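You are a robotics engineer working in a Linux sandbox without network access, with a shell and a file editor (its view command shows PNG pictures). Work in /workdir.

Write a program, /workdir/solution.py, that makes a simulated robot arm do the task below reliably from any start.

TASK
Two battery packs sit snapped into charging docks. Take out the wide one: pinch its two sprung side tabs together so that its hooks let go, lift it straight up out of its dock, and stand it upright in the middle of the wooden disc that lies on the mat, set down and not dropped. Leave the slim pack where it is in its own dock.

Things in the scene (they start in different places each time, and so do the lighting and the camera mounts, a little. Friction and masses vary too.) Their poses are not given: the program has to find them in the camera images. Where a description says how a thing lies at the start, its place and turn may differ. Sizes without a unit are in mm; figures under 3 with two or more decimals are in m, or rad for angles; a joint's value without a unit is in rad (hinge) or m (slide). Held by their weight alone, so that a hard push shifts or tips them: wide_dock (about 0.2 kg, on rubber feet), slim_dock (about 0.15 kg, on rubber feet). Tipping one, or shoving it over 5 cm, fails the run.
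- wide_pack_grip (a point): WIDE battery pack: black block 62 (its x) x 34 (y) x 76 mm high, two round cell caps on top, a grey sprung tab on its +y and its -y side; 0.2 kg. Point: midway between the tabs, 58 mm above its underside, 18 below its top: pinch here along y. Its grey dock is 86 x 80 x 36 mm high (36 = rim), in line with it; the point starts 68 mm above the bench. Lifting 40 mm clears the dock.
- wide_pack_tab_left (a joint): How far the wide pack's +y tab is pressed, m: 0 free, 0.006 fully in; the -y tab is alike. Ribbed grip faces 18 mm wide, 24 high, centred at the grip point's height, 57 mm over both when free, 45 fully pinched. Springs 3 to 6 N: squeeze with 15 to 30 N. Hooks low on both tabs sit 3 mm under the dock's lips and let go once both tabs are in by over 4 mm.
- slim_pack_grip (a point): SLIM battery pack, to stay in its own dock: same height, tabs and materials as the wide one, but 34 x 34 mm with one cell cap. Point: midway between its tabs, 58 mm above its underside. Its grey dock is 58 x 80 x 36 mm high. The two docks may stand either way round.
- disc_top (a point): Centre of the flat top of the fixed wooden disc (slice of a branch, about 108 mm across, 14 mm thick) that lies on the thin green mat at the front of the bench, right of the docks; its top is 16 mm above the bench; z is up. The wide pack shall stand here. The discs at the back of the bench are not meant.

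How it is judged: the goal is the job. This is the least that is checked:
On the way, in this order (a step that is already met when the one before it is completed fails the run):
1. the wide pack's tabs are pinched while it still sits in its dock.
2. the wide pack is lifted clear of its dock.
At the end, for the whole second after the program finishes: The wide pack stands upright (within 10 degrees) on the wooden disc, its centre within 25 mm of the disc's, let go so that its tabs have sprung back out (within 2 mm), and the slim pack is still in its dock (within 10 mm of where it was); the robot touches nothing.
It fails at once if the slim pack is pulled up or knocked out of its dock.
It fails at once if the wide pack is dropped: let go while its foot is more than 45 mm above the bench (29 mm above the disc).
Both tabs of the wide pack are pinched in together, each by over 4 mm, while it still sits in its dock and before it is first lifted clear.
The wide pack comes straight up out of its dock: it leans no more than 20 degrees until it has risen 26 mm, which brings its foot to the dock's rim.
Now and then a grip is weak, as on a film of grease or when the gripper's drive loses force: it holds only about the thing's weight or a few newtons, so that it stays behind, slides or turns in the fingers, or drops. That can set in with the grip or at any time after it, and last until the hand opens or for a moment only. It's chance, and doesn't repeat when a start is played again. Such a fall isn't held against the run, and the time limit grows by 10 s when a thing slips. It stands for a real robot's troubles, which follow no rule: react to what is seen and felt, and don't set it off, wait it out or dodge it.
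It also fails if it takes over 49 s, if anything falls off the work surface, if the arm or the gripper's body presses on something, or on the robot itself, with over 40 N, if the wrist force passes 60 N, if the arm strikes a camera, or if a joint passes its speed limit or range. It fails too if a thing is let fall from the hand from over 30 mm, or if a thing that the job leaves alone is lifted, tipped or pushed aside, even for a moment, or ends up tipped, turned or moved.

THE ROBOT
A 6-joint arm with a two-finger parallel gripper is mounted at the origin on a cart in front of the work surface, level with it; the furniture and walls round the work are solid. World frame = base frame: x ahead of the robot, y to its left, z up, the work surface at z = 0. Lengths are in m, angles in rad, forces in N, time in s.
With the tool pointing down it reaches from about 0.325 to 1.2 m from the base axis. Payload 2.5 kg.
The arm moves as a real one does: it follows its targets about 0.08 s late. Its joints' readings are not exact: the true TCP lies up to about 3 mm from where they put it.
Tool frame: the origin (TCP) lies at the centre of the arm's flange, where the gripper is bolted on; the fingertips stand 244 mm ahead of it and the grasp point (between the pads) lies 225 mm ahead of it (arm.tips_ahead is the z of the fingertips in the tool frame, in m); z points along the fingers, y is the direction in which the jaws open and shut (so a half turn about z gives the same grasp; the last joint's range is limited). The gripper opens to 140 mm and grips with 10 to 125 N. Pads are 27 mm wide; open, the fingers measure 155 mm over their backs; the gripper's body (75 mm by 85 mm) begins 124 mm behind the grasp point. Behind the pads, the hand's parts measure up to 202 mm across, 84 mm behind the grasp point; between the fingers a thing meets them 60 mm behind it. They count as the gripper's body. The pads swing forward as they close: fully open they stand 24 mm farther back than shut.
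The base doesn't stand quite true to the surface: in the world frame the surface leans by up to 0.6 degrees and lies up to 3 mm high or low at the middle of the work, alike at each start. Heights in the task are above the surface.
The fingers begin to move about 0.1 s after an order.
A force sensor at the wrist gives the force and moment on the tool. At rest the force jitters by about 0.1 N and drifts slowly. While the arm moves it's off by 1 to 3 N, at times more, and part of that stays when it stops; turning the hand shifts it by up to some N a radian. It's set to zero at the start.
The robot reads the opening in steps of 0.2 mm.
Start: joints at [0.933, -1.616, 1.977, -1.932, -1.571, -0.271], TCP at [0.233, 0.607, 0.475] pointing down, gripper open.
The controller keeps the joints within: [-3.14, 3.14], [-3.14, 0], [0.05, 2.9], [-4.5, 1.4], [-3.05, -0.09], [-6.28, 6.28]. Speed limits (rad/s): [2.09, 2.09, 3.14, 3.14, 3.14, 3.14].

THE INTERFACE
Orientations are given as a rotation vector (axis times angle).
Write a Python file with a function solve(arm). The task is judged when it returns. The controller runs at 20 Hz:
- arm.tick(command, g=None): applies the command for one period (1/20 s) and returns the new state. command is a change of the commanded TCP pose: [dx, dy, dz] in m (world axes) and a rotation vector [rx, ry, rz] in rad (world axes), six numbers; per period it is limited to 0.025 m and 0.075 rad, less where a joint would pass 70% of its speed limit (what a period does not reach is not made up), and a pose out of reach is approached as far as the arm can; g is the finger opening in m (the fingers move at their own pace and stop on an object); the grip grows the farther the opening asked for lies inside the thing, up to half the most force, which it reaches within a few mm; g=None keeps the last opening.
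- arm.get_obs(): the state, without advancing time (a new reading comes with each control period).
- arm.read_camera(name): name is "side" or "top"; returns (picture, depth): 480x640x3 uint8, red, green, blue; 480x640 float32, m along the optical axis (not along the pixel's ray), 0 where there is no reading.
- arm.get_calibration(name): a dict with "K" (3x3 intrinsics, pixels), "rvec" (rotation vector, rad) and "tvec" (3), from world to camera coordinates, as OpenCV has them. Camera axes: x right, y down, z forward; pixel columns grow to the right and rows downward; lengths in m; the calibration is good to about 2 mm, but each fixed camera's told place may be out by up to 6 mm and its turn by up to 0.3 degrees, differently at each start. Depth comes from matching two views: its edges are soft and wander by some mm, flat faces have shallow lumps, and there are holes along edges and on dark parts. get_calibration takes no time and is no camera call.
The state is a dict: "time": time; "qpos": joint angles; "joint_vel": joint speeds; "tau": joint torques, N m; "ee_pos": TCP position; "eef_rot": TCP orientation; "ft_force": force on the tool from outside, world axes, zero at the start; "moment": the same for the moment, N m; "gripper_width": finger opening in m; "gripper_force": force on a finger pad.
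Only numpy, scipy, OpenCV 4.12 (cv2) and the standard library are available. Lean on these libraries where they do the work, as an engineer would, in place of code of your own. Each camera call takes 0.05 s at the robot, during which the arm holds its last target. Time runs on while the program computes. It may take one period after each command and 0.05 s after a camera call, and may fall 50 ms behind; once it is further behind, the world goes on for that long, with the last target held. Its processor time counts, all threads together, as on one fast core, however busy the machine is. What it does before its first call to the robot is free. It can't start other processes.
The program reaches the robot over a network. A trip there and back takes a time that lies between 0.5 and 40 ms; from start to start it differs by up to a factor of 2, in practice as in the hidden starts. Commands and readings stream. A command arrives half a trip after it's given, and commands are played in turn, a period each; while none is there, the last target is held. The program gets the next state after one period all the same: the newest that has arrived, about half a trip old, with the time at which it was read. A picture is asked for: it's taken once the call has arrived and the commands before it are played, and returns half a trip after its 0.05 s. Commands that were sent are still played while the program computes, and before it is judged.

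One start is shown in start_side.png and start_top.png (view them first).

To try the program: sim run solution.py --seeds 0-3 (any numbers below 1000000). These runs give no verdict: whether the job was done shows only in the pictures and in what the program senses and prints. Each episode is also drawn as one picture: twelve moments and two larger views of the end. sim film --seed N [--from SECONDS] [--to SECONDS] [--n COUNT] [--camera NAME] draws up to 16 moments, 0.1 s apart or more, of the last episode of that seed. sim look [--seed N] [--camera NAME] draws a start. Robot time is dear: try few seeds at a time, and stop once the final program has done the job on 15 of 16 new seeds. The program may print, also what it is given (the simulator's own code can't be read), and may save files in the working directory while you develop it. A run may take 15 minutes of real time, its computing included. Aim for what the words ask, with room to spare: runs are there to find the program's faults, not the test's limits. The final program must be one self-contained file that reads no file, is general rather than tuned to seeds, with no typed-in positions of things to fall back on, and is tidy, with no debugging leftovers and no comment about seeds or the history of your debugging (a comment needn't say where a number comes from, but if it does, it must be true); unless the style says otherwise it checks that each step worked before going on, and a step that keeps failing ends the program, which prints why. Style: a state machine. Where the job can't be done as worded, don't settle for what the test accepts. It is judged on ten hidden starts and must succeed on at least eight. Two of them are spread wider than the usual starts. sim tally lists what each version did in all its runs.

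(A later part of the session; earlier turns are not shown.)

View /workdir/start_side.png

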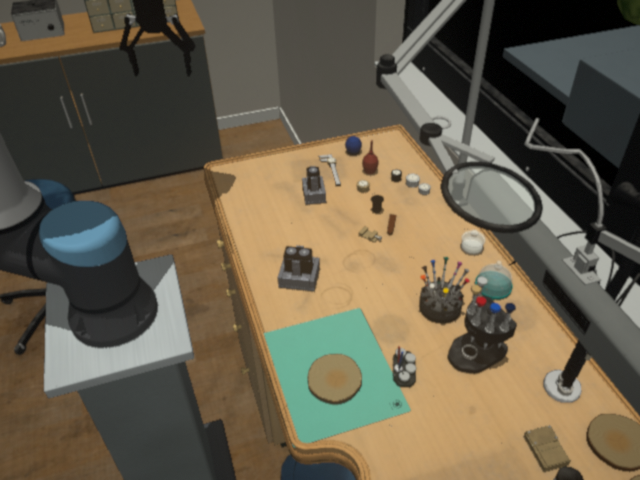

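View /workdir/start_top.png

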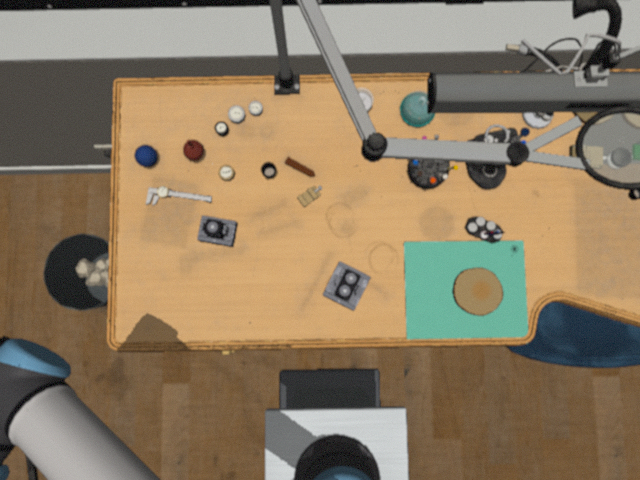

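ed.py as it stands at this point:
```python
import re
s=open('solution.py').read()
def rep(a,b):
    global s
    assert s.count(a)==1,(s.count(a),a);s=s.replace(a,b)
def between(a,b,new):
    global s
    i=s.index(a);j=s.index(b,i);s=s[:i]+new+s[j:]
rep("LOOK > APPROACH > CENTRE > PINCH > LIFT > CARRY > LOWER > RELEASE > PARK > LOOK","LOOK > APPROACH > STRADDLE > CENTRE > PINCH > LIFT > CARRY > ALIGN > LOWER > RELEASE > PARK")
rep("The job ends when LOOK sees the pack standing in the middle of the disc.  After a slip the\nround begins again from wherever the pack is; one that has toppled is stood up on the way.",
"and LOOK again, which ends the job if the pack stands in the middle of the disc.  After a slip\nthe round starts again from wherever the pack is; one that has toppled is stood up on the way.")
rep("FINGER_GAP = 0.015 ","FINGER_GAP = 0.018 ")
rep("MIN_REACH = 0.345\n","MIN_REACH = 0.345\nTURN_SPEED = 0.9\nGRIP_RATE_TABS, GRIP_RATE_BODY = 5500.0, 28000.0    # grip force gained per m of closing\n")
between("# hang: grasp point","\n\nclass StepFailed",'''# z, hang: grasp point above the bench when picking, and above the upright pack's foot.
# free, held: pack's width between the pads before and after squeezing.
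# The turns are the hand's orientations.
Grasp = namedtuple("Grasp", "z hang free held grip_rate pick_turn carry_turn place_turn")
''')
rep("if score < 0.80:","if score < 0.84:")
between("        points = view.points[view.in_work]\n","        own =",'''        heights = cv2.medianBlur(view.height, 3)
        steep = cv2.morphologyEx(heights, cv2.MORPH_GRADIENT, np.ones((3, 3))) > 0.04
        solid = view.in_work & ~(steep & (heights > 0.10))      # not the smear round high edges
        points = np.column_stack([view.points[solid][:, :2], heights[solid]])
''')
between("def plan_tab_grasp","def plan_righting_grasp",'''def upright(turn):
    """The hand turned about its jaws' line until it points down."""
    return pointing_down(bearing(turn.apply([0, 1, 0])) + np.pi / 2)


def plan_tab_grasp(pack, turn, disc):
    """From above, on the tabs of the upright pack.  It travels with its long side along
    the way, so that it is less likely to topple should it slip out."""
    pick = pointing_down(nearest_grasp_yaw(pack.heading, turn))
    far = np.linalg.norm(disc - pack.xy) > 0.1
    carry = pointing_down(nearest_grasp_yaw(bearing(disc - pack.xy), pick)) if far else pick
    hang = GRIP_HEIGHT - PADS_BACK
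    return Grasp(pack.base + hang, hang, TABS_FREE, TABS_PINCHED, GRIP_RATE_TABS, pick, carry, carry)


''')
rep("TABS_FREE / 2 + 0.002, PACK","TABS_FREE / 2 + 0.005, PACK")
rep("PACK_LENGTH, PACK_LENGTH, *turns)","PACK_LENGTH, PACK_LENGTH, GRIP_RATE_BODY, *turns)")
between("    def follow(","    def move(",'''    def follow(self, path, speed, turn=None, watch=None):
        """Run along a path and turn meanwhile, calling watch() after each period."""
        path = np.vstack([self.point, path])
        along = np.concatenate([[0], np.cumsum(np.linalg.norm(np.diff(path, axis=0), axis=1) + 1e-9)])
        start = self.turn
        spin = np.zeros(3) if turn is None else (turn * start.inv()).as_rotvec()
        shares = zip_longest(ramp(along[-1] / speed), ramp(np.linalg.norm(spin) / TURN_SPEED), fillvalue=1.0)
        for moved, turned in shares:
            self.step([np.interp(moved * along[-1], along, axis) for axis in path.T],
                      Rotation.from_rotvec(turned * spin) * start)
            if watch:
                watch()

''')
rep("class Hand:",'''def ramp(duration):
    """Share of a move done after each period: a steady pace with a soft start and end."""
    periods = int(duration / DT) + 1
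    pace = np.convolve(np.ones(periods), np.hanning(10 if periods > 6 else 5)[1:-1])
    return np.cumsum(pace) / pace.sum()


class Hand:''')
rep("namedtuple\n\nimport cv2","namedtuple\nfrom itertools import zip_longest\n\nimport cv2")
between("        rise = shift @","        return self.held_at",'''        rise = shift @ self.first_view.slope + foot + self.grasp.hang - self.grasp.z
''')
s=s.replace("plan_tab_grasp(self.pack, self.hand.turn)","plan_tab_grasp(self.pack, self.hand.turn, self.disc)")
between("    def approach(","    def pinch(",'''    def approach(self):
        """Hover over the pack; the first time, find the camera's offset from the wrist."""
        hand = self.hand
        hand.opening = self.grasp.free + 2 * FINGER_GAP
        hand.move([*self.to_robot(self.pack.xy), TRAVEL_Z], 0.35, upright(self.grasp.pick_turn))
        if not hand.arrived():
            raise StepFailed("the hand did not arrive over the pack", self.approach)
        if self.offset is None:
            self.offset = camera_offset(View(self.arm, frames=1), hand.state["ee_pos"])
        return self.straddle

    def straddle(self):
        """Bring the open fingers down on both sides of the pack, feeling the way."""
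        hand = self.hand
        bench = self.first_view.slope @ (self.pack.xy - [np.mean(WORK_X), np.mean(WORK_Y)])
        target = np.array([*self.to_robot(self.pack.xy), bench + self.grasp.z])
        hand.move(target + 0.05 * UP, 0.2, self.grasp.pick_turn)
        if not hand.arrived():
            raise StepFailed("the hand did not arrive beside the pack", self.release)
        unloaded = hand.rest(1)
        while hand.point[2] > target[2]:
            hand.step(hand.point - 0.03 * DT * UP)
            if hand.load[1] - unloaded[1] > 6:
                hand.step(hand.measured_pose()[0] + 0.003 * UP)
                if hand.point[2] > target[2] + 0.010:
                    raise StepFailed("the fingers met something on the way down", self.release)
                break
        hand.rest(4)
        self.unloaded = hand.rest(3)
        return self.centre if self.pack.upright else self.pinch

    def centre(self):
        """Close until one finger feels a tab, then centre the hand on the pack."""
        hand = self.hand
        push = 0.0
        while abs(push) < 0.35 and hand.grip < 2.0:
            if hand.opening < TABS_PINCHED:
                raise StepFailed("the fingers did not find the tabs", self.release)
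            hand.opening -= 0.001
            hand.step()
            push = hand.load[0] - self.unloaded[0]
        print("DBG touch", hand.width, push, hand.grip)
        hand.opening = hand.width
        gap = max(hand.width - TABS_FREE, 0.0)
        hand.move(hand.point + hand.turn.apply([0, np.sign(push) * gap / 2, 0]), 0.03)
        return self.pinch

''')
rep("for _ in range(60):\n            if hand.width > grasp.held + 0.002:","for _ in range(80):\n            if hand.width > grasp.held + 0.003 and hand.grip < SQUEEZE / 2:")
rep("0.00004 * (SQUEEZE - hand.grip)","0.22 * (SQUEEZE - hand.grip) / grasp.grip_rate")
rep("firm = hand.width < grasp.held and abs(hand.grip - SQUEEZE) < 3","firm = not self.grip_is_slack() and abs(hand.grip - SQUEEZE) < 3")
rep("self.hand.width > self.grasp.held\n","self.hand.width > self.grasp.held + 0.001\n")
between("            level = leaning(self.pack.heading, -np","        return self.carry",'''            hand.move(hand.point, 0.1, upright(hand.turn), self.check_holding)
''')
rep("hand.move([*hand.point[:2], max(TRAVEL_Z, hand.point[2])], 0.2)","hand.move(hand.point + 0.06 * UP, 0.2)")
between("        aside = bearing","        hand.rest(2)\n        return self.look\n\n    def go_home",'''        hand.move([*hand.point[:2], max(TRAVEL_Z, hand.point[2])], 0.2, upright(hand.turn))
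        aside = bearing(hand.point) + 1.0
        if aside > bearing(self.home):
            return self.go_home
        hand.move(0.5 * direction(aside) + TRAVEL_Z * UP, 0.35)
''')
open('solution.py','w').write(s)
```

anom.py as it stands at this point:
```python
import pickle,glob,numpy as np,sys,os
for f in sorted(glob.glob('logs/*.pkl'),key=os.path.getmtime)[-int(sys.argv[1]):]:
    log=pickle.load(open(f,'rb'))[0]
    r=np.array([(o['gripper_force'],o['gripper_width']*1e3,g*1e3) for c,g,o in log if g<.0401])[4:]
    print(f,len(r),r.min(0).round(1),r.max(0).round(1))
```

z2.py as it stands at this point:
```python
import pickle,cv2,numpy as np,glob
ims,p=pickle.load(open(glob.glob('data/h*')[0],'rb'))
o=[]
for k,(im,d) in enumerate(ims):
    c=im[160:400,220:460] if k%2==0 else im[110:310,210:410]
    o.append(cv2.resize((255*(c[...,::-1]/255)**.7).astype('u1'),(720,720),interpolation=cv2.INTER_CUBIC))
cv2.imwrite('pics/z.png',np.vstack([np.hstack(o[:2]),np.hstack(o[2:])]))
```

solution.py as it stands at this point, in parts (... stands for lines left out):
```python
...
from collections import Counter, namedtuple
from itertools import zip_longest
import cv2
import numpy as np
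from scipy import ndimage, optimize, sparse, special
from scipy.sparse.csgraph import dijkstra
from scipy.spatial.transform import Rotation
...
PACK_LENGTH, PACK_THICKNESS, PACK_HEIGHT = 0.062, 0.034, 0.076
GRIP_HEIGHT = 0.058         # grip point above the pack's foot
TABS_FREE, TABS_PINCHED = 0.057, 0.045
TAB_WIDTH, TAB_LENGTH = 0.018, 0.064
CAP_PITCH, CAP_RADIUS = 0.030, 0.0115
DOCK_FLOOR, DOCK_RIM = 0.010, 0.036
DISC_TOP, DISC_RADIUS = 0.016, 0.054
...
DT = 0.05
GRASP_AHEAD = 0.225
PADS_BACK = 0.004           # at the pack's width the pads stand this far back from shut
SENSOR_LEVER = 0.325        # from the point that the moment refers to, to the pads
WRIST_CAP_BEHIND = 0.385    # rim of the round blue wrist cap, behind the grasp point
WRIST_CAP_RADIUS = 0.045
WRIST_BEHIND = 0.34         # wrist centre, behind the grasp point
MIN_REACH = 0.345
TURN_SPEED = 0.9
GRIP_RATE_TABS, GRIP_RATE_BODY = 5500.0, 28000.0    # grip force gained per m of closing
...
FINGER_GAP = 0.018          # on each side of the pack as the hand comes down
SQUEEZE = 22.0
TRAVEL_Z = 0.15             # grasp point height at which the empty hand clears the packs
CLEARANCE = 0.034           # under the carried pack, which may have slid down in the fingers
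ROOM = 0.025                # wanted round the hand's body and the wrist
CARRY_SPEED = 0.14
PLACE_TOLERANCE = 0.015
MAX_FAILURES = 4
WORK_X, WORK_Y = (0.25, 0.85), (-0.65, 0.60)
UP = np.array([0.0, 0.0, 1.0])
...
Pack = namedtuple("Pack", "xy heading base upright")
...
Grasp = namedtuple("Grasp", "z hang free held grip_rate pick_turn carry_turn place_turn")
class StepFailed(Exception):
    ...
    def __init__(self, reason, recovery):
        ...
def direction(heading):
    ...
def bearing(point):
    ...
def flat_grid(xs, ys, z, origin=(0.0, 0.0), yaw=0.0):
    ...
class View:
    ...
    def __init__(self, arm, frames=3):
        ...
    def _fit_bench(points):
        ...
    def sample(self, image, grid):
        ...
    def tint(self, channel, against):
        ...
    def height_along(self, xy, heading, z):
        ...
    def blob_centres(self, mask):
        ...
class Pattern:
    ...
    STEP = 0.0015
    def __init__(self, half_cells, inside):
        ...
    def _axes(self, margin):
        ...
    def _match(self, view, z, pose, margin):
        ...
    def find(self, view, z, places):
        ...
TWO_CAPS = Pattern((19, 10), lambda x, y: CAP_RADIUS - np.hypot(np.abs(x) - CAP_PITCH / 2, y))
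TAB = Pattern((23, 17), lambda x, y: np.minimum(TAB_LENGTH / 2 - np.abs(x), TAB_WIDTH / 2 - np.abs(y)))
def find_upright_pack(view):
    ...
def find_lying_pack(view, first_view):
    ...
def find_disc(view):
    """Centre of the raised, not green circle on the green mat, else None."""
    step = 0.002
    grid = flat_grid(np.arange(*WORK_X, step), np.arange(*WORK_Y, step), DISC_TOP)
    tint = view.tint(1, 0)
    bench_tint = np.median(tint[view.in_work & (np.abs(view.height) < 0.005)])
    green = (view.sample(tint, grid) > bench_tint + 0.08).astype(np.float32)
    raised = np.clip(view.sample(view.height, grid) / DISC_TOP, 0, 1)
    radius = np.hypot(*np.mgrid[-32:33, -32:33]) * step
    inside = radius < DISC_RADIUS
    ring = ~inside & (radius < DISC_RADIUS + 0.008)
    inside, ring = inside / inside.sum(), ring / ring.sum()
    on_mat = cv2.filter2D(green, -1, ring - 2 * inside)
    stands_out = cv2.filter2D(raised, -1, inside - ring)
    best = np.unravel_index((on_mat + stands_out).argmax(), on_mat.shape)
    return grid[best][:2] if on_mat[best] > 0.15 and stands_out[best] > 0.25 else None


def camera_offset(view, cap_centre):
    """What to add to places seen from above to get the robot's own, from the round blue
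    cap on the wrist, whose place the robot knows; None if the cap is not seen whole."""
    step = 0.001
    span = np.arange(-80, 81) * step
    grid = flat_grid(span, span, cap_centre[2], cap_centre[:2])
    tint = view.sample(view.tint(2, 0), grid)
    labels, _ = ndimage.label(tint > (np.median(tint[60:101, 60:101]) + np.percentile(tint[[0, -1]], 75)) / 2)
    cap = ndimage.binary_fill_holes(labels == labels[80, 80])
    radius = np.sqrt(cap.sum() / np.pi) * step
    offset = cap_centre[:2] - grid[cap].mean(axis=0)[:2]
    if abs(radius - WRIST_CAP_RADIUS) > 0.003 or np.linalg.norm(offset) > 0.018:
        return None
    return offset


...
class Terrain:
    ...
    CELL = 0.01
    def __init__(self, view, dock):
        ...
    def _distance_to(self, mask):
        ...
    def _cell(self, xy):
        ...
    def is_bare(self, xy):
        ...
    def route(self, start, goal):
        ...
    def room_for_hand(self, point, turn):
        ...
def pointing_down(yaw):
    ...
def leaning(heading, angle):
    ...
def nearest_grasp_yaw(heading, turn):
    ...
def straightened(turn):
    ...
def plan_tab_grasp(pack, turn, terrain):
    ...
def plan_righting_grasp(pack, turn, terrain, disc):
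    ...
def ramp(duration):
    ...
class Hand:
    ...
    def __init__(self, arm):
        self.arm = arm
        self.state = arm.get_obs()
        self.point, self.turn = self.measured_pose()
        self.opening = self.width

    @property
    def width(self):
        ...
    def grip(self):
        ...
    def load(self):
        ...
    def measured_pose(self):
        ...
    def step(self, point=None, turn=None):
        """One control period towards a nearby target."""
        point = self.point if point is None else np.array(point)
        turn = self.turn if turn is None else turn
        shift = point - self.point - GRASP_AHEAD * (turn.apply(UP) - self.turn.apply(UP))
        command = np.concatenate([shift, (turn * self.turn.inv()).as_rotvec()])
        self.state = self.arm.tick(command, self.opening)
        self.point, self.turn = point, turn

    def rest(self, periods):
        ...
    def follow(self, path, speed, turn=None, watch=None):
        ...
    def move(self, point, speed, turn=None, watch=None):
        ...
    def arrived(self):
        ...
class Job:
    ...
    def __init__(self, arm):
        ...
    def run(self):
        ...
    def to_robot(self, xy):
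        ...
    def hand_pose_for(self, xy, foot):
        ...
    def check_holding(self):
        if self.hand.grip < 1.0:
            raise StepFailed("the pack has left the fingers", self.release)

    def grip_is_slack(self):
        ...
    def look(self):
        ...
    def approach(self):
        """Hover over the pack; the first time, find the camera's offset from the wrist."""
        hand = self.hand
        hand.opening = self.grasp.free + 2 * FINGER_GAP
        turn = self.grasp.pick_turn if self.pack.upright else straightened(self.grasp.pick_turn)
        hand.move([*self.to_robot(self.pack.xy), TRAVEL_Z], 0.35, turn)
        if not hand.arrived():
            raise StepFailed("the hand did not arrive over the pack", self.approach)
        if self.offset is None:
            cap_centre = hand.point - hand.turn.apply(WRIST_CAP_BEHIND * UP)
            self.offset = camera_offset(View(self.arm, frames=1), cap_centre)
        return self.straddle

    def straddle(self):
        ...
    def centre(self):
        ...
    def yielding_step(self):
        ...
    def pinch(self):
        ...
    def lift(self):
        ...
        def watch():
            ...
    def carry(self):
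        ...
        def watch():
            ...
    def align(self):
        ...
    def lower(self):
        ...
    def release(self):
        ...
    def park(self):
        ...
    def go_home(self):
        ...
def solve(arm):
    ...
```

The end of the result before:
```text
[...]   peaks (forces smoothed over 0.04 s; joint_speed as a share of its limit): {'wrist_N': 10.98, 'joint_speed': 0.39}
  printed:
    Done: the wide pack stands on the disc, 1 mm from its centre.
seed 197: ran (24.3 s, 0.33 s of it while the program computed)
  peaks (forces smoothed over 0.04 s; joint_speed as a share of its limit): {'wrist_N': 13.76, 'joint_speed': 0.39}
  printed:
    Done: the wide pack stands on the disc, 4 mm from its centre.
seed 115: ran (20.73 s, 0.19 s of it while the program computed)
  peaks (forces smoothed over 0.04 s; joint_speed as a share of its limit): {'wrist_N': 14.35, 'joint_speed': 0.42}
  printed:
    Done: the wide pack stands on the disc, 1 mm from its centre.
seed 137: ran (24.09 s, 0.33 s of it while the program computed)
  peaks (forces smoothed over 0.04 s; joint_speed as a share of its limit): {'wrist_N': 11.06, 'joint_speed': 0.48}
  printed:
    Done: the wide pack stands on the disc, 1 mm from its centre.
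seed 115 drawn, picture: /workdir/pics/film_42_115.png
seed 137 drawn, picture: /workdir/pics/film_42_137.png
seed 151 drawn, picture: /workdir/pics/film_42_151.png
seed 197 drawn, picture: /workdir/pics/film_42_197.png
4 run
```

```bash
cd /workdir; python3 - <<'E'
exec(open('ed.py').read().split('rep("LOOK >')[0])
rep("        if self.hand.grip < 1.0:\n","        if self.hand.periods_empty >= 2:\n")
rep("        self.opening = self.width\n","        self.opening = self.width\n        self.periods_empty = 0          # for how long the pads have felt nothing\n")
rep("        self.state = self.arm.tick(command, self.opening)\n","        self.state = self.arm.tick(command, self.opening)\n        self.periods_empty = self.periods_empty + 1 if self.grip < 0.2 else 0\n")
rep('''frames=1), cap_centre)
''','''frames=1), cap_centre)
            if self.offset is None:
                print("The wrist cap is not seen: relying on the camera's calibration and on touch.")
''')
open('solution.py','w').write(s)
E
sim run solution.py --seeds 2000-2007 | grep -v "printed\|drawn"
```

```text
seed 2000: ran (21.83 s, 0.25 s of it while the program computed)
  peaks (forces smoothed over 0.04 s; joint_speed as a share of its limit): {'wrist_N': 11.71, 'joint_speed': 0.38}
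    Done: the wide pack stands on the disc, 2 mm from its centre.
seed 2001: ran (21.58 s, 0.37 s of it while the program computed)
  peaks (forces smoothed over 0.04 s; joint_speed as a share of its limit): {'wrist_N': 10.73, 'joint_speed': 0.42}
    Done: the wide pack stands on the disc, 1 mm from its centre.
seed 2002: ran (22.16 s, 0.24 s of it while the program computed)
  peaks (forces smoothed over 0.04 s; joint_speed as a share of its limit): {'wrist_N': 13.0, 'joint_speed': 0.38}
    Done: the wide pack stands on the disc, 1 mm from its centre.
seed 2003: ran (21.37 s, 0.24 s of it while the program computed)
  peaks (forces smoothed over 0.04 s; joint_speed as a share of its limit): {'wrist_N': 10.91, 'joint_speed': 0.42}
    Done: the wide pack stands on the disc, 1 mm from its centre.
seed 2004: ran (21.8 s, 0.33 s of it while the program computed)
  peaks (forces smoothed over 0.04 s; joint_speed as a share of its limit): {'wrist_N': 12.64, 'joint_speed': 0.4}
    Done: the wide pack stands on the disc, 3 mm from its centre.
seed 2005: ran (23.22 s, 0.28 s of it while the program computed)
  peaks (forces smoothed over 0.04 s; joint_speed as a share of its limit): {'wrist_N': 10.7, 'joint_speed': 0.39}
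    The wrist cap is not seen: relying on the camera's calibration and on touch.
    Done: the wide pack stands on the disc, 1 mm from its centre.
seed 2006: ran (23.12 s, 0.25 s of it while the program computed)
  peaks (forces smoothed over 0.04 s; joint_speed as a share of its limit): {'wrist_N': 11.62, 'joint_speed': 0.4}
    Done: the wide pack stands on the disc, 1 mm from its centre.
seed 2007: ran (21.74 s, 0.29 s of it while the program computed)
  peaks (forces smoothed over 0.04 s; joint_speed as a share of its limit): {'wrist_N': 11.49, 'joint_speed': 0.4}
    Done: the wide pack stands on the disc, 1 mm from its centre.
8 run
```

```bash
cd /workdir; cp $(ls -t pics/film_*_2005.png | head -1) pics/a.png; sim run solution.py --seeds 2008-2015 | grep -v "printed\|drawn"
```

View /workdir/pics/a.png

```text
seed 2008: ran (21.41 s, 0.35 s of it while the program computed)
  peaks (forces smoothed over 0.04 s; joint_speed as a share of its limit): {'wrist_N': 10.68, 'joint_speed': 0.53}
    Done: the wide pack stands on the disc, 1 mm from its centre.
seed 2009: ran (22.87 s, 0.39 s of it while the program computed)
  peaks (forces smoothed over 0.04 s; joint_speed as a share of its limit): {'wrist_N': 12.54, 'joint_speed': 0.39}
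    Done: the wide pack stands on the disc, 3 mm from its centre.
seed 2010: ran (24.09 s, 0.4 s of it while the program computed)
  peaks (forces smoothed over 0.04 s; joint_speed as a share of its limit): {'wrist_N': 12.31, 'joint_speed': 0.39}
    Done: the wide pack stands on the disc, 3 mm from its centre.
seed 2011: ran (21.77 s, 0.33 s of it while the program computed)
  peaks (forces smoothed over 0.04 s; joint_speed as a share of its limit): {'wrist_N': 11.76, 'joint_speed': 0.4}
    Done: the wide pack stands on the disc, 1 mm from its centre.
seed 2012: ran (22.71 s, 0.33 s of it while the program computed)
  peaks (forces smoothed over 0.04 s; joint_speed as a share of its limit): {'wrist_N': 11.63, 'joint_speed': 0.38}
    Done: the wide pack stands on the disc, 2 mm from its centre.
seed 2013: ran (22.47 s, 0.26 s of it while the program computed)
  peaks (forces smoothed over 0.04 s; joint_speed as a share of its limit): {'wrist_N': 11.44, 'joint_speed': 0.37}
    Done: the wide pack stands on the disc, 1 mm from its centre.
seed 2014: ran (23.69 s, 0.38 s of it while the program computed)
  peaks (forces smoothed over 0.04 s; joint_speed as a share of its limit): {'wrist_N': 10.66, 'joint_speed': 0.38}
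    Done: the wide pack stands on the disc, 3 mm from its centre.
seed 2015: ran (20.99 s, 0.25 s of it while the program computed)
  peaks (forces smoothed over 0.04 s; joint_speed as a share of its limit): {'wrist_N': 11.23, 'joint_speed': 0.43}
    The wrist cap is not seen: relying on the camera's calibration and on touch.
    Done: the wide pack stands on the disc, 1 mm from its centre.
8 run
```

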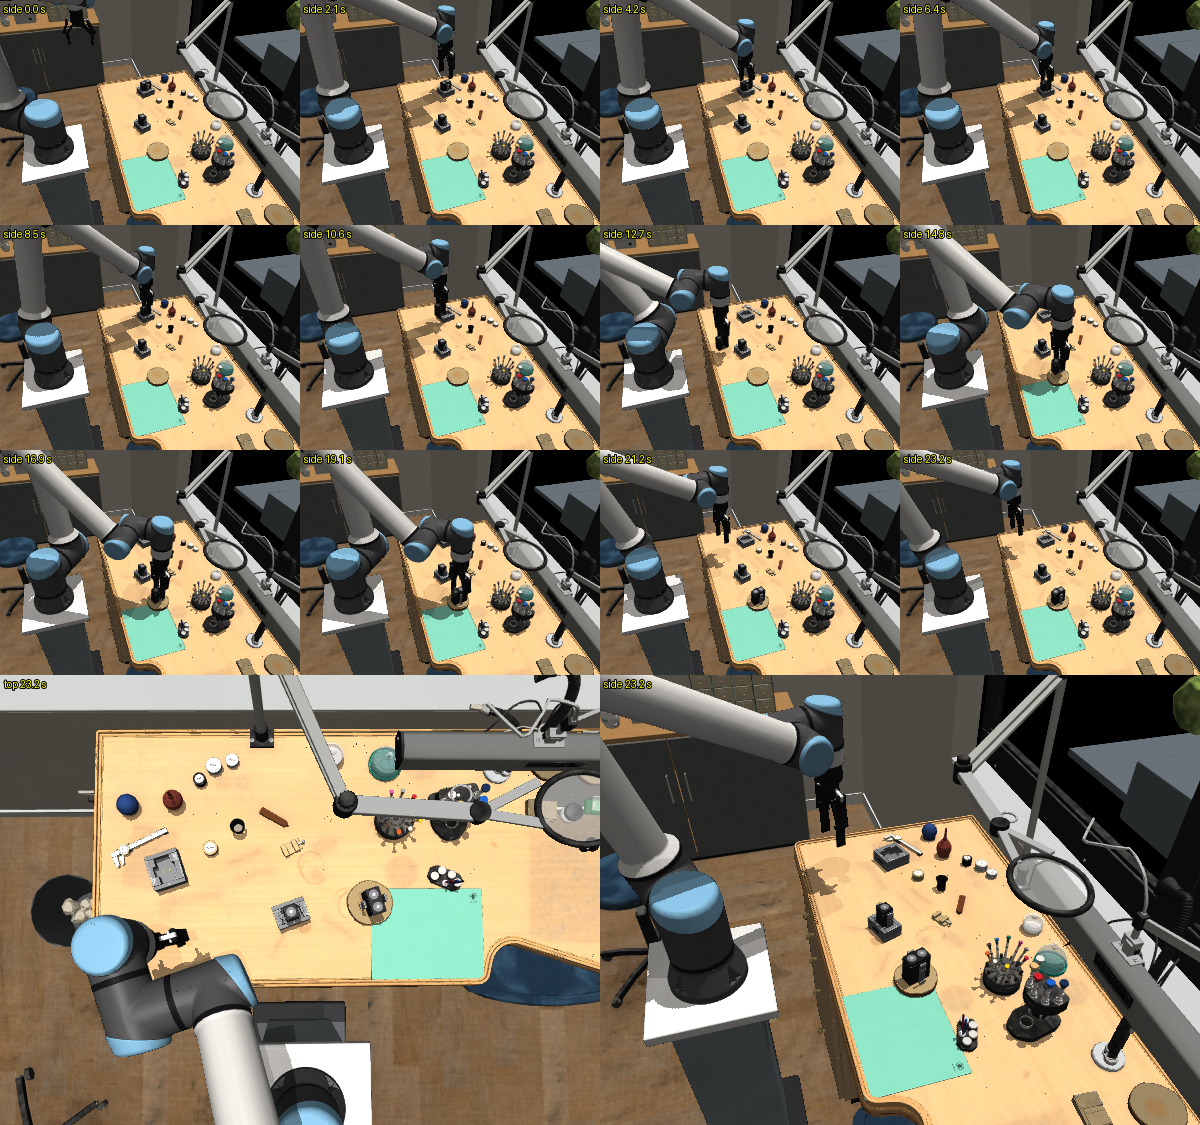

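```bash
cd /workdir; (cat solution.py wrap.py; echo "Job.straddle=lambda s:print(s.hand.point,s.hand.turn.apply(-UP))") > dev.py; sim run dev.py --seeds 2005,2015 | grep -v drawn; cat > off3.py <<'E'
import pickle,glob,os,numpy as np,cv2,solution as S
from scipy import ndimage
exec(open('off.py').read().split('for f in')[0])
o=[]
for f in sorted(glob.glob('logs/*.pkl'),key=os.path.getmtime)[-2:]:
    log,ims,cal=pickle.load(open(f,'rb'));v=S.View(A(ims[3:],cal),1);ob=log[ims[3][1]-1][2]
    c=ob['ee_pos']-S.Rotation.from_rotvec(ob['eef_rot']).apply([0,0,.16]);sp=np.arange(-80,81)*.001
    g=S.flat_grid(sp,sp,c[2],c[:2]);t=v.sample(v.tint(2,0),g);print(np.median(t[60:101,60:101]),np.percentile(t[[0,-1]],75))
    m=t>(np.median(t[60:101,60:101])+np.percentile(t[[0,-1]],75))/2
    o.append(np.hstack([np.clip(v.sample(v.rgb,g)[...,::-1],0,255),np.dstack([m*255]*3),np.dstack([np.clip(t*600+120,0,255)]*3)]))
cv2.imwrite('pics/z.png',cv2.resize(np.vstack(o).astype('u1'),None,fx=2.5,fy=2.5))
E
python3 off3.py
```

View /workdir/pics/z.png

```text
seed 2005: ran (3.53 s, 0.11 s of it while the program computed)
  peaks (forces smoothed over 0.04 s; joint_speed as a share of its limit): {'wrist_N': 2.28, 'joint_speed': 0.26}
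  printed:
    The wrist cap is not seen: relying on the camera's calibration and on touch.
    [0.5765287  0.33812085 0.15      ] [-3.71871053e-17  1.16683085e-16  1.00000000e+00]
    logs/68908.pkl
seed 2015: ran (4.48 s, 0.24 s of it while the program computed)
  peaks (forces smoothed over 0.04 s; joint_speed as a share of its limit): {'wrist_N': 2.29, 'joint_speed': 0.43}
  printed:
    The wrist cap is not seen: relying on the camera's calibration and on touch.
    [ 0.43600401 -0.07969915  0.15      ] [-3.06069071e-17  1.18577247e-16  1.00000000e+00]
    logs/88825.pkl
2 run
0.1523235 -0.0014212456
0.15543368 0.008731864
```

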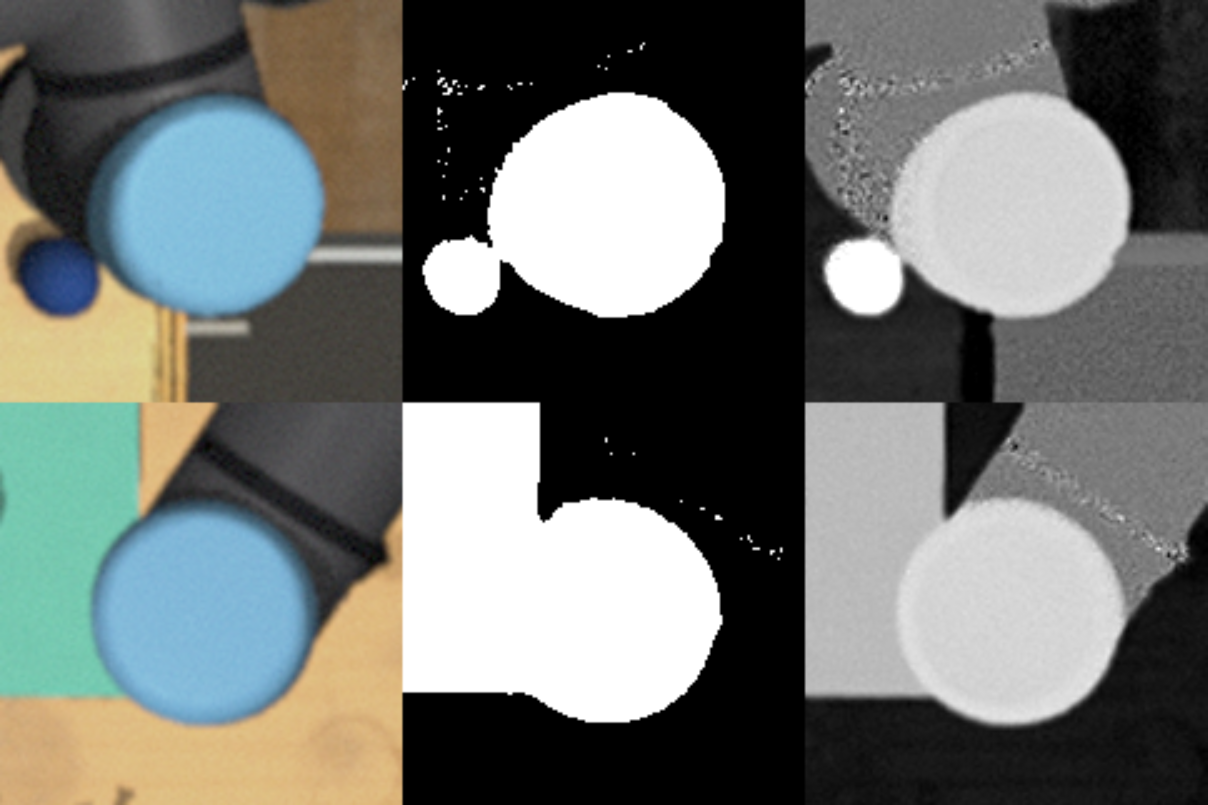

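```bash
cd /workdir; cp solution.py old.py; python3 - <<'E'
exec(open('ed.py').read().split('rep("LOOK >')[0])
between("    labels, _ = ndimage.label(tint > (np.median(tint[60","    cap = ndimage.binary_fill",'''    over_green = view.sample(view.tint(2, 1), grid)
    middle = np.s_[60:101, 60:101]
    blue = ((tint > (np.median(tint[middle]) + np.percentile(tint[[0, -1]], 60)) / 2)
            & (over_green > np.median(over_green[middle]) - 0.08))
    blue = cv2.morphologyEx(ndimage.binary_fill_holes(blue).astype(np.uint8), cv2.MORPH_OPEN,
                            cv2.getStructuringElement(cv2.MORPH_ELLIPSE, (51, 51)))
    labels, _ = ndimage.label(blue)
''')
rep("cap = ndimage.binary_fill_holes(labels == labels[80, 80])","cap = labels == labels[80, 80]")
rep("(np.median(tint[middle]) + np.percentile(tint[[0, -1]], 60)) / 2","np.median(tint[middle]) - 0.07")
rep('''"""Centre of the raised, not green circle on the green mat, else None."""''','''"""Centre of the low, round, not green thing on or beside the green mat, else None."""''')
between("    raised = np.clip(view.sample(view.height","    radius = np.hypot(*np.mgrid[-32",'''    heights = view.sample(cv2.medianBlur(view.height, 3), grid) / DISC_TOP
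    raised = np.clip(np.minimum(heights, 2.5 - heights), 0, 1)
''')
between("    best = np.unravel_index((on_mat","\n\ndef camera_offset",'''    near_mat = cv2.blur(green, (121, 121)) > 0.05
    best = np.unravel_index(np.where(near_mat, on_mat + stands_out, -1).argmax(), green.shape)
    return grid[best][:2] if stands_out[best] > 0.25 else None
''')
open('solution.py','w').write(s)
E
cat > off4.py <<'E'
import pickle,glob,os,numpy as np,cv2,solution as S,old as O
np.set_printoptions(precision=1,suppress=True)
exec(open('off.py').read().split('for f in')[0])
m=lambda x:None if x is None else x*1e3
for f in sorted(glob.glob('logs/*.pkl'),key=os.path.getmtime):
    log,ims,cal=pickle.load(open(f,'rb'));v=S.View(A(ims[3:],cal),1);ob=log[ims[3][1]-1][2]
    c=ob['ee_pos']-S.Rotation.from_rotvec(ob['eef_rot']).apply([0,0,.16])
    v0=S.View(A(ims,cal));d=S.find_disc(v0);do=O.find_disc(v0)
    near=np.linalg.norm(v0.points[...,:2]-do,axis=-1)<.075;v0.rgb[near]=(220,170,120);v0.grey=v0.rgb.mean(2)
    print(f,m(O.camera_offset(v,c)),m(S.camera_offset(v,c)),'disc',m(d-do),'no green round it',m(S.find_disc(v0)-do))
E
python3 off4.py
```

```text
logs/86401.pkl [ 5.2 -6.5] [ 5.  -6.6] disc [0. 0.] no green round it [  6. -20.]
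logs/53421.pkl [-4.3  0.1] [-4.3 -0. ] disc [0. 0.] no green round it [ 12. -16.]
logs/2318.pkl [0.7 3.7] [0.6 3.7] disc [0. 0.] no green round it [  8. -18.]
logs/18464.pkl [5.2 0.3] [5.1 0.2] disc [0. 0.] no green round it [22.  4.]
logs/23267.pkl [1.7 1.8] [1.6 1.8] disc [0. 0.] no green round it [-24.  -2.]
logs/97699.pkl [-3.6  0. ] [-3.6 -0.2] disc [0. 2.] no green round it [  0. -20.]
logs/55145.pkl [-5.  -2.5] [-5.1 -2.7] disc [0. 0.] no green round it [ 16. -14.]
logs/12193.pkl [2.2 0.8] [2.1 0.9] disc [0. 0.] no green round it [22.  0.]
logs/75804.pkl [-0.7  3.3] [-0.8  3.2] disc [0. 0.] no green round it [-10. -16.]
logs/26232.pkl [-1.9 -4.8] [-1.9 -4.9] disc [0. 0.] no green round it [ 12. -14.]
logs/78954.pkl [4. 2.] [3.9 1.7] disc [0. 0.] no green round it [  2. -20.]
logs/13625.pkl [4.1 3.3] [4. 3.] disc [0. 0.] no green round it [16. 20.]
logs/74099.pkl [2. 1.] [1.9 1. ] disc [0. 0.] no green round it [ 14. -16.]
logs/36485.pkl [ 1.5 -3.8] [ 1.5 -4. ] disc [0. 0.] no green round it [-10. -18.]
logs/77233.pkl [0.5 3.3] [0.5 3.3] disc [0. 0.] no green round it [ 6. 24.]
logs/68908.pkl None [-1.8 -2.5] disc [0. 0.] no green round it [ -8. -18.]
logs/88825.pkl None [-3.3 -0.7] disc [0. 0.] no green round it [18. -8.]
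```

```bash
cd /workdir; sed -i 's/cv2.filter2D(green, -1, ring - 2 \* inside)/cv2.filter2D(green, -1, 0.2 * ring - 2 * inside)/' solution.py; python3 off4.py | cut -d' ' -f1,4- | sed 's/.*disc/disc/'; sim run solution.py --seeds 3000-3007 | grep -v "printed\|drawn"
```

```text
disc [0. 0.] no green round it [ 2. -2.]
disc [0. 0.] no green round it [ 4. -2.]
disc [0. 0.] no green round it [2. 0.]
disc [0. 2.] no green round it [2. 2.]
disc [0. 0.] no green round it [-2.  0.]
disc [0. 2.] no green round it [0. 2.]
disc [0. 0.] no green round it [0. 0.]
disc [0. 0.] no green round it [2. 0.]
disc [0. 0.] no green round it [ 2. -2.]
disc [0. 0.] no green round it [2. 0.]
disc [0. 0.] no green round it [ 2. -2.]
disc [0. 0.] no green round it [2. 2.]
disc [0. 0.] no green round it [ 0. -2.]
disc [0. 2.] no green round it [0. 4.]
disc [2. 0.] no green round it [2. 0.]
disc [0. 2.] no green round it [0. 2.]
disc [0. 0.] no green round it [-4.  6.]
seed 3000: ran (21.07 s, 0.25 s of it while the program computed)
  peaks (forces smoothed over 0.04 s; joint_speed as a share of its limit): {'wrist_N': 11.64, 'joint_speed': 0.58}
    Done: the wide pack stands on the disc, 0 mm from its centre.
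seed 3001: ran (22.42 s, 0.3 s of it while the program computed)
  peaks (forces smoothed over 0.04 s; joint_speed as a share of its limit): {'wrist_N': 12.38, 'joint_speed': 0.37}
    Done: the wide pack stands on the disc, 1 mm from its centre.
seed 3002: ran (22.05 s, 0.33 s of it while the program computed)
  peaks (forces smoothed over 0.04 s; joint_speed as a share of its limit): {'wrist_N': 12.08, 'joint_speed': 0.39}
    Done: the wide pack stands on the disc, 2 mm from its centre.
seed 3003: ran (24.74 s, 0.36 s of it while the program computed)
  peaks (forces smoothed over 0.04 s; joint_speed as a share of its limit): {'wrist_N': 10.0, 'joint_speed': 0.36}
    Done: the wide pack stands on the disc, 2 mm from its centre.
seed 3004: ran (22.78 s, 0.39 s of it while the program computed)
  peaks (forces smoothed over 0.04 s; joint_speed as a share of its limit): {'wrist_N': 12.21, 'joint_speed': 0.39}
    Done: the wide pack stands on the disc, 2 mm from its centre.
seed 3005: ran (22.12 s, 0.33 s of it while the program computed)
  peaks (forces smoothed over 0.04 s; joint_speed as a share of its limit): {'wrist_N': 11.48, 'joint_speed': 0.38}
    Done: the wide pack stands on the disc, 2 mm from its centre.
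seed 3006: ran (22.35 s, 0.17 s of it while the program computed)
  peaks (forces smoothed over 0.04 s; joint_speed as a share of its limit): {'wrist_N': 10.79, 'joint_speed': 0.38}
    Done: the wide pack stands on the disc, 1 mm from its centre.
seed 3007: ran (22.04 s, 0.39 s of it while the program computed)
  peaks (forces smoothed over 0.04 s; joint_speed as a share of its limit): {'wrist_N': 13.6, 'joint_speed': 0.38}
    Done: the wide pack stands on the disc, 1 mm from its centre.
8 run
```

```bash
cd /workdir; sim run solution.py --seeds 3008-3015 | grep -v "printed\|drawn"; (cat solution.py wrap.py inj2.py; echo "COND='o[\"ee_pos\"][1]<-.02';W=.062") > dev.py; sim run dev.py --seeds 4 | grep -v "printed"; python3 - <<'E'
import cv2,glob,os,numpy as np
o=[]
for s in range(3000,3016):
    im=cv2.imread(max(glob.glob(f'pics/film_*_{s}.png'),key=os.path.getmtime));o.append(cv2.resize(im[790:1100,760:1080],(400,388)))
cv2.imwrite('pics/z.png',np.vstack([np.hstack(o[k:k+4]) for k in range(0,16,4)]))
E
sim tally | tail -30; grep -n "DBG\|seed" solution.py; python3 -m pyflakes solution.py 2>&1 | head
```

View /workdir/pics/z.png

```text
seed 3008: ran (23.5 s, 0.33 s of it while the program computed)
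  peaks (forces smoothed over 0.04 s; joint_speed as a share of its limit): {'wrist_N': 12.31, 'joint_speed': 0.4}
    Done: the wide pack stands on the disc, 1 mm from its centre.
seed 3009: ran (24.27 s, 0.38 s of it while the program computed)
  peaks (forces smoothed over 0.04 s; joint_speed as a share of its limit): {'wrist_N': 10.78, 'joint_speed': 0.4}
    Done: the wide pack stands on the disc, 3 mm from its centre.
seed 3010: ran (22.07 s, 0.33 s of it while the program computed)
  peaks (forces smoothed over 0.04 s; joint_speed as a share of its limit): {'wrist_N': 12.03, 'joint_speed': 0.39}
    Done: the wide pack stands on the disc, 2 mm from its centre.
seed 3011: ran (22.49 s, 0.28 s of it while the program computed)
  peaks (forces smoothed over 0.04 s; joint_speed as a share of its limit): {'wrist_N': 13.48, 'joint_speed': 0.39}
    Done: the wide pack stands on the disc, 3 mm from its centre.
seed 3012: ran (21.22 s, 0.34 s of it while the program computed)
  peaks (forces smoothed over 0.04 s; joint_speed as a share of its limit): {'wrist_N': 13.07, 'joint_speed': 0.39}
    Done: the wide pack stands on the disc, 2 mm from its centre.
seed 3013: ran (21.71 s, 0.25 s of it while the program computed)
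  peaks (forces smoothed over 0.04 s; joint_speed as a share of its limit): {'wrist_N': 16.6, 'joint_speed': 0.54}
    Done: the wide pack stands on the disc, 1 mm from its centre.
seed 3014: ran (21.22 s, 0.37 s of it while the program computed)
  peaks (forces smoothed over 0.04 s; joint_speed as a share of its limit): {'wrist_N': 13.86, 'joint_speed': 0.43}
    Done: the wide pack stands on the disc, 2 mm from its centre.
seed 3015: ran (21.67 s, 0.25 s of it while the program computed)
  peaks (forces smoothed over 0.04 s; joint_speed as a share of its limit): {'wrist_N': 10.2, 'joint_speed': 0.4}
    Done: the wide pack stands on the disc, 2 mm from its centre.
8 run
seed 4: ran (39.58 s, 0.39 s of it while the program computed)
  peaks (forces smoothed over 0.04 s; joint_speed as a share of its limit): {'wrist_N': 11.07, 'joint_speed': 0.62}
    12.3 s, CARRY: the grip went slack
    12.5 s, LOWER: the pack has left the fingers
    15.4 s, LOOK: the wide pack has toppled
    Done: the wide pack stands on the disc, 7 mm from its centre.
    logs/18464.pkl
seed 4 drawn, picture: /workdir/pics/film_77_4.png
1 run
versions 1-10: 31 runs
version 11, dev106.py: 1 runs, on seeds 106; peak wrist force 12 N, highest fall 0 mm, largest shift of a thing to be left alone 0 mm
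version 12, dev112.py: 1 runs, on seeds 112; peak wrist force 10 N, highest fall 38 mm, largest shift of a thing to be left alone 0 mm
version 13, dev7.py: 1 runs, on seeds 7; peak wrist force 10 N, highest fall 28 mm, largest shift of a thing to be left alone 0 mm
version 14, dev8.py: 1 runs, on seeds 8; peak wrist force 10 N, highest fall 25 mm, largest shift of a thing to be left alone 0 mm
version 15, dev7.py: 1 runs, on seeds 7; peak wrist force 20 N, highest fall 34 mm, largest shift of a thing to be left alone 0 mm
version 16, dev112.py: 1 runs, on seeds 112; peak wrist force 12 N, highest fall 38 mm, largest shift of a thing to be left alone 0 mm
version 17, dev8.py: 1 runs, on seeds 8; peak wrist force 16 N, highest fall 30 mm, largest shift of a thing to be left alone 0 mm
version 18, solution.py: 4 runs, on seeds 115,137,151,197; peak wrist force 14 N, highest fall 0 mm, largest shift of a thing to be left alone 0 mm
version 19, solution.py: 16 runs, on seeds 2000-2015; peak wrist force 13 N, highest fall 0 mm, largest shift of a thing to be left alone 0 mm
version 20, dev.py: 2 runs, on seeds 2005,2015; peak wrist force 2 N, highest fall 0 mm, largest shift of a thing to be left alone 0 mm
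version 21, solution.py as it stands: 16 runs, on seeds 3000-3015; peak wrist force 17 N, highest fall 0 mm, largest shift of a thing to be left alone 1 mm
version 22, dev.py: 1 runs, on seeds 4; peak wrist force 11 N, highest fall 24 mm, largest shift of a thing to be left alone 0 mm
```

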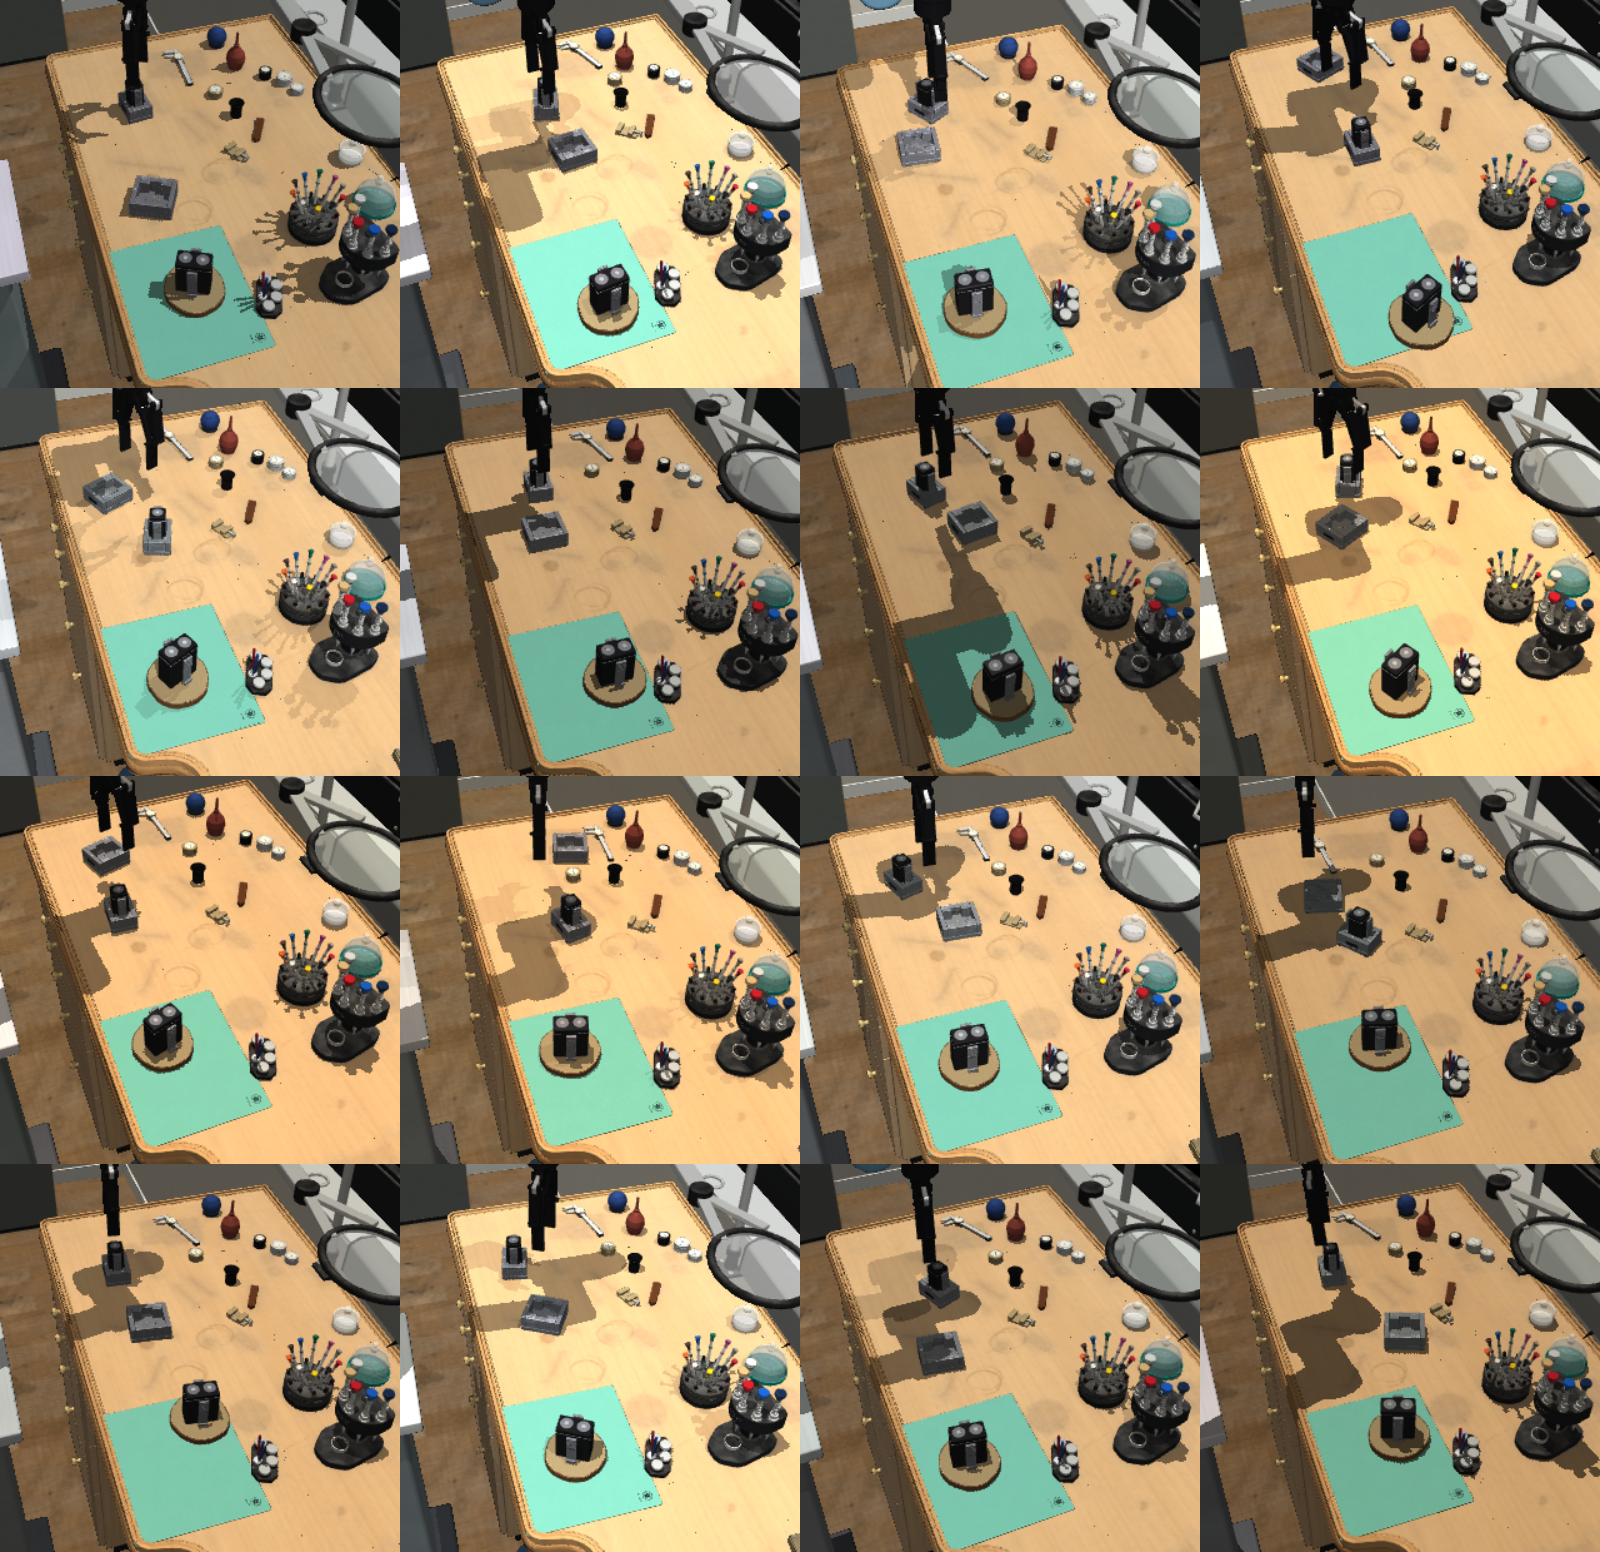

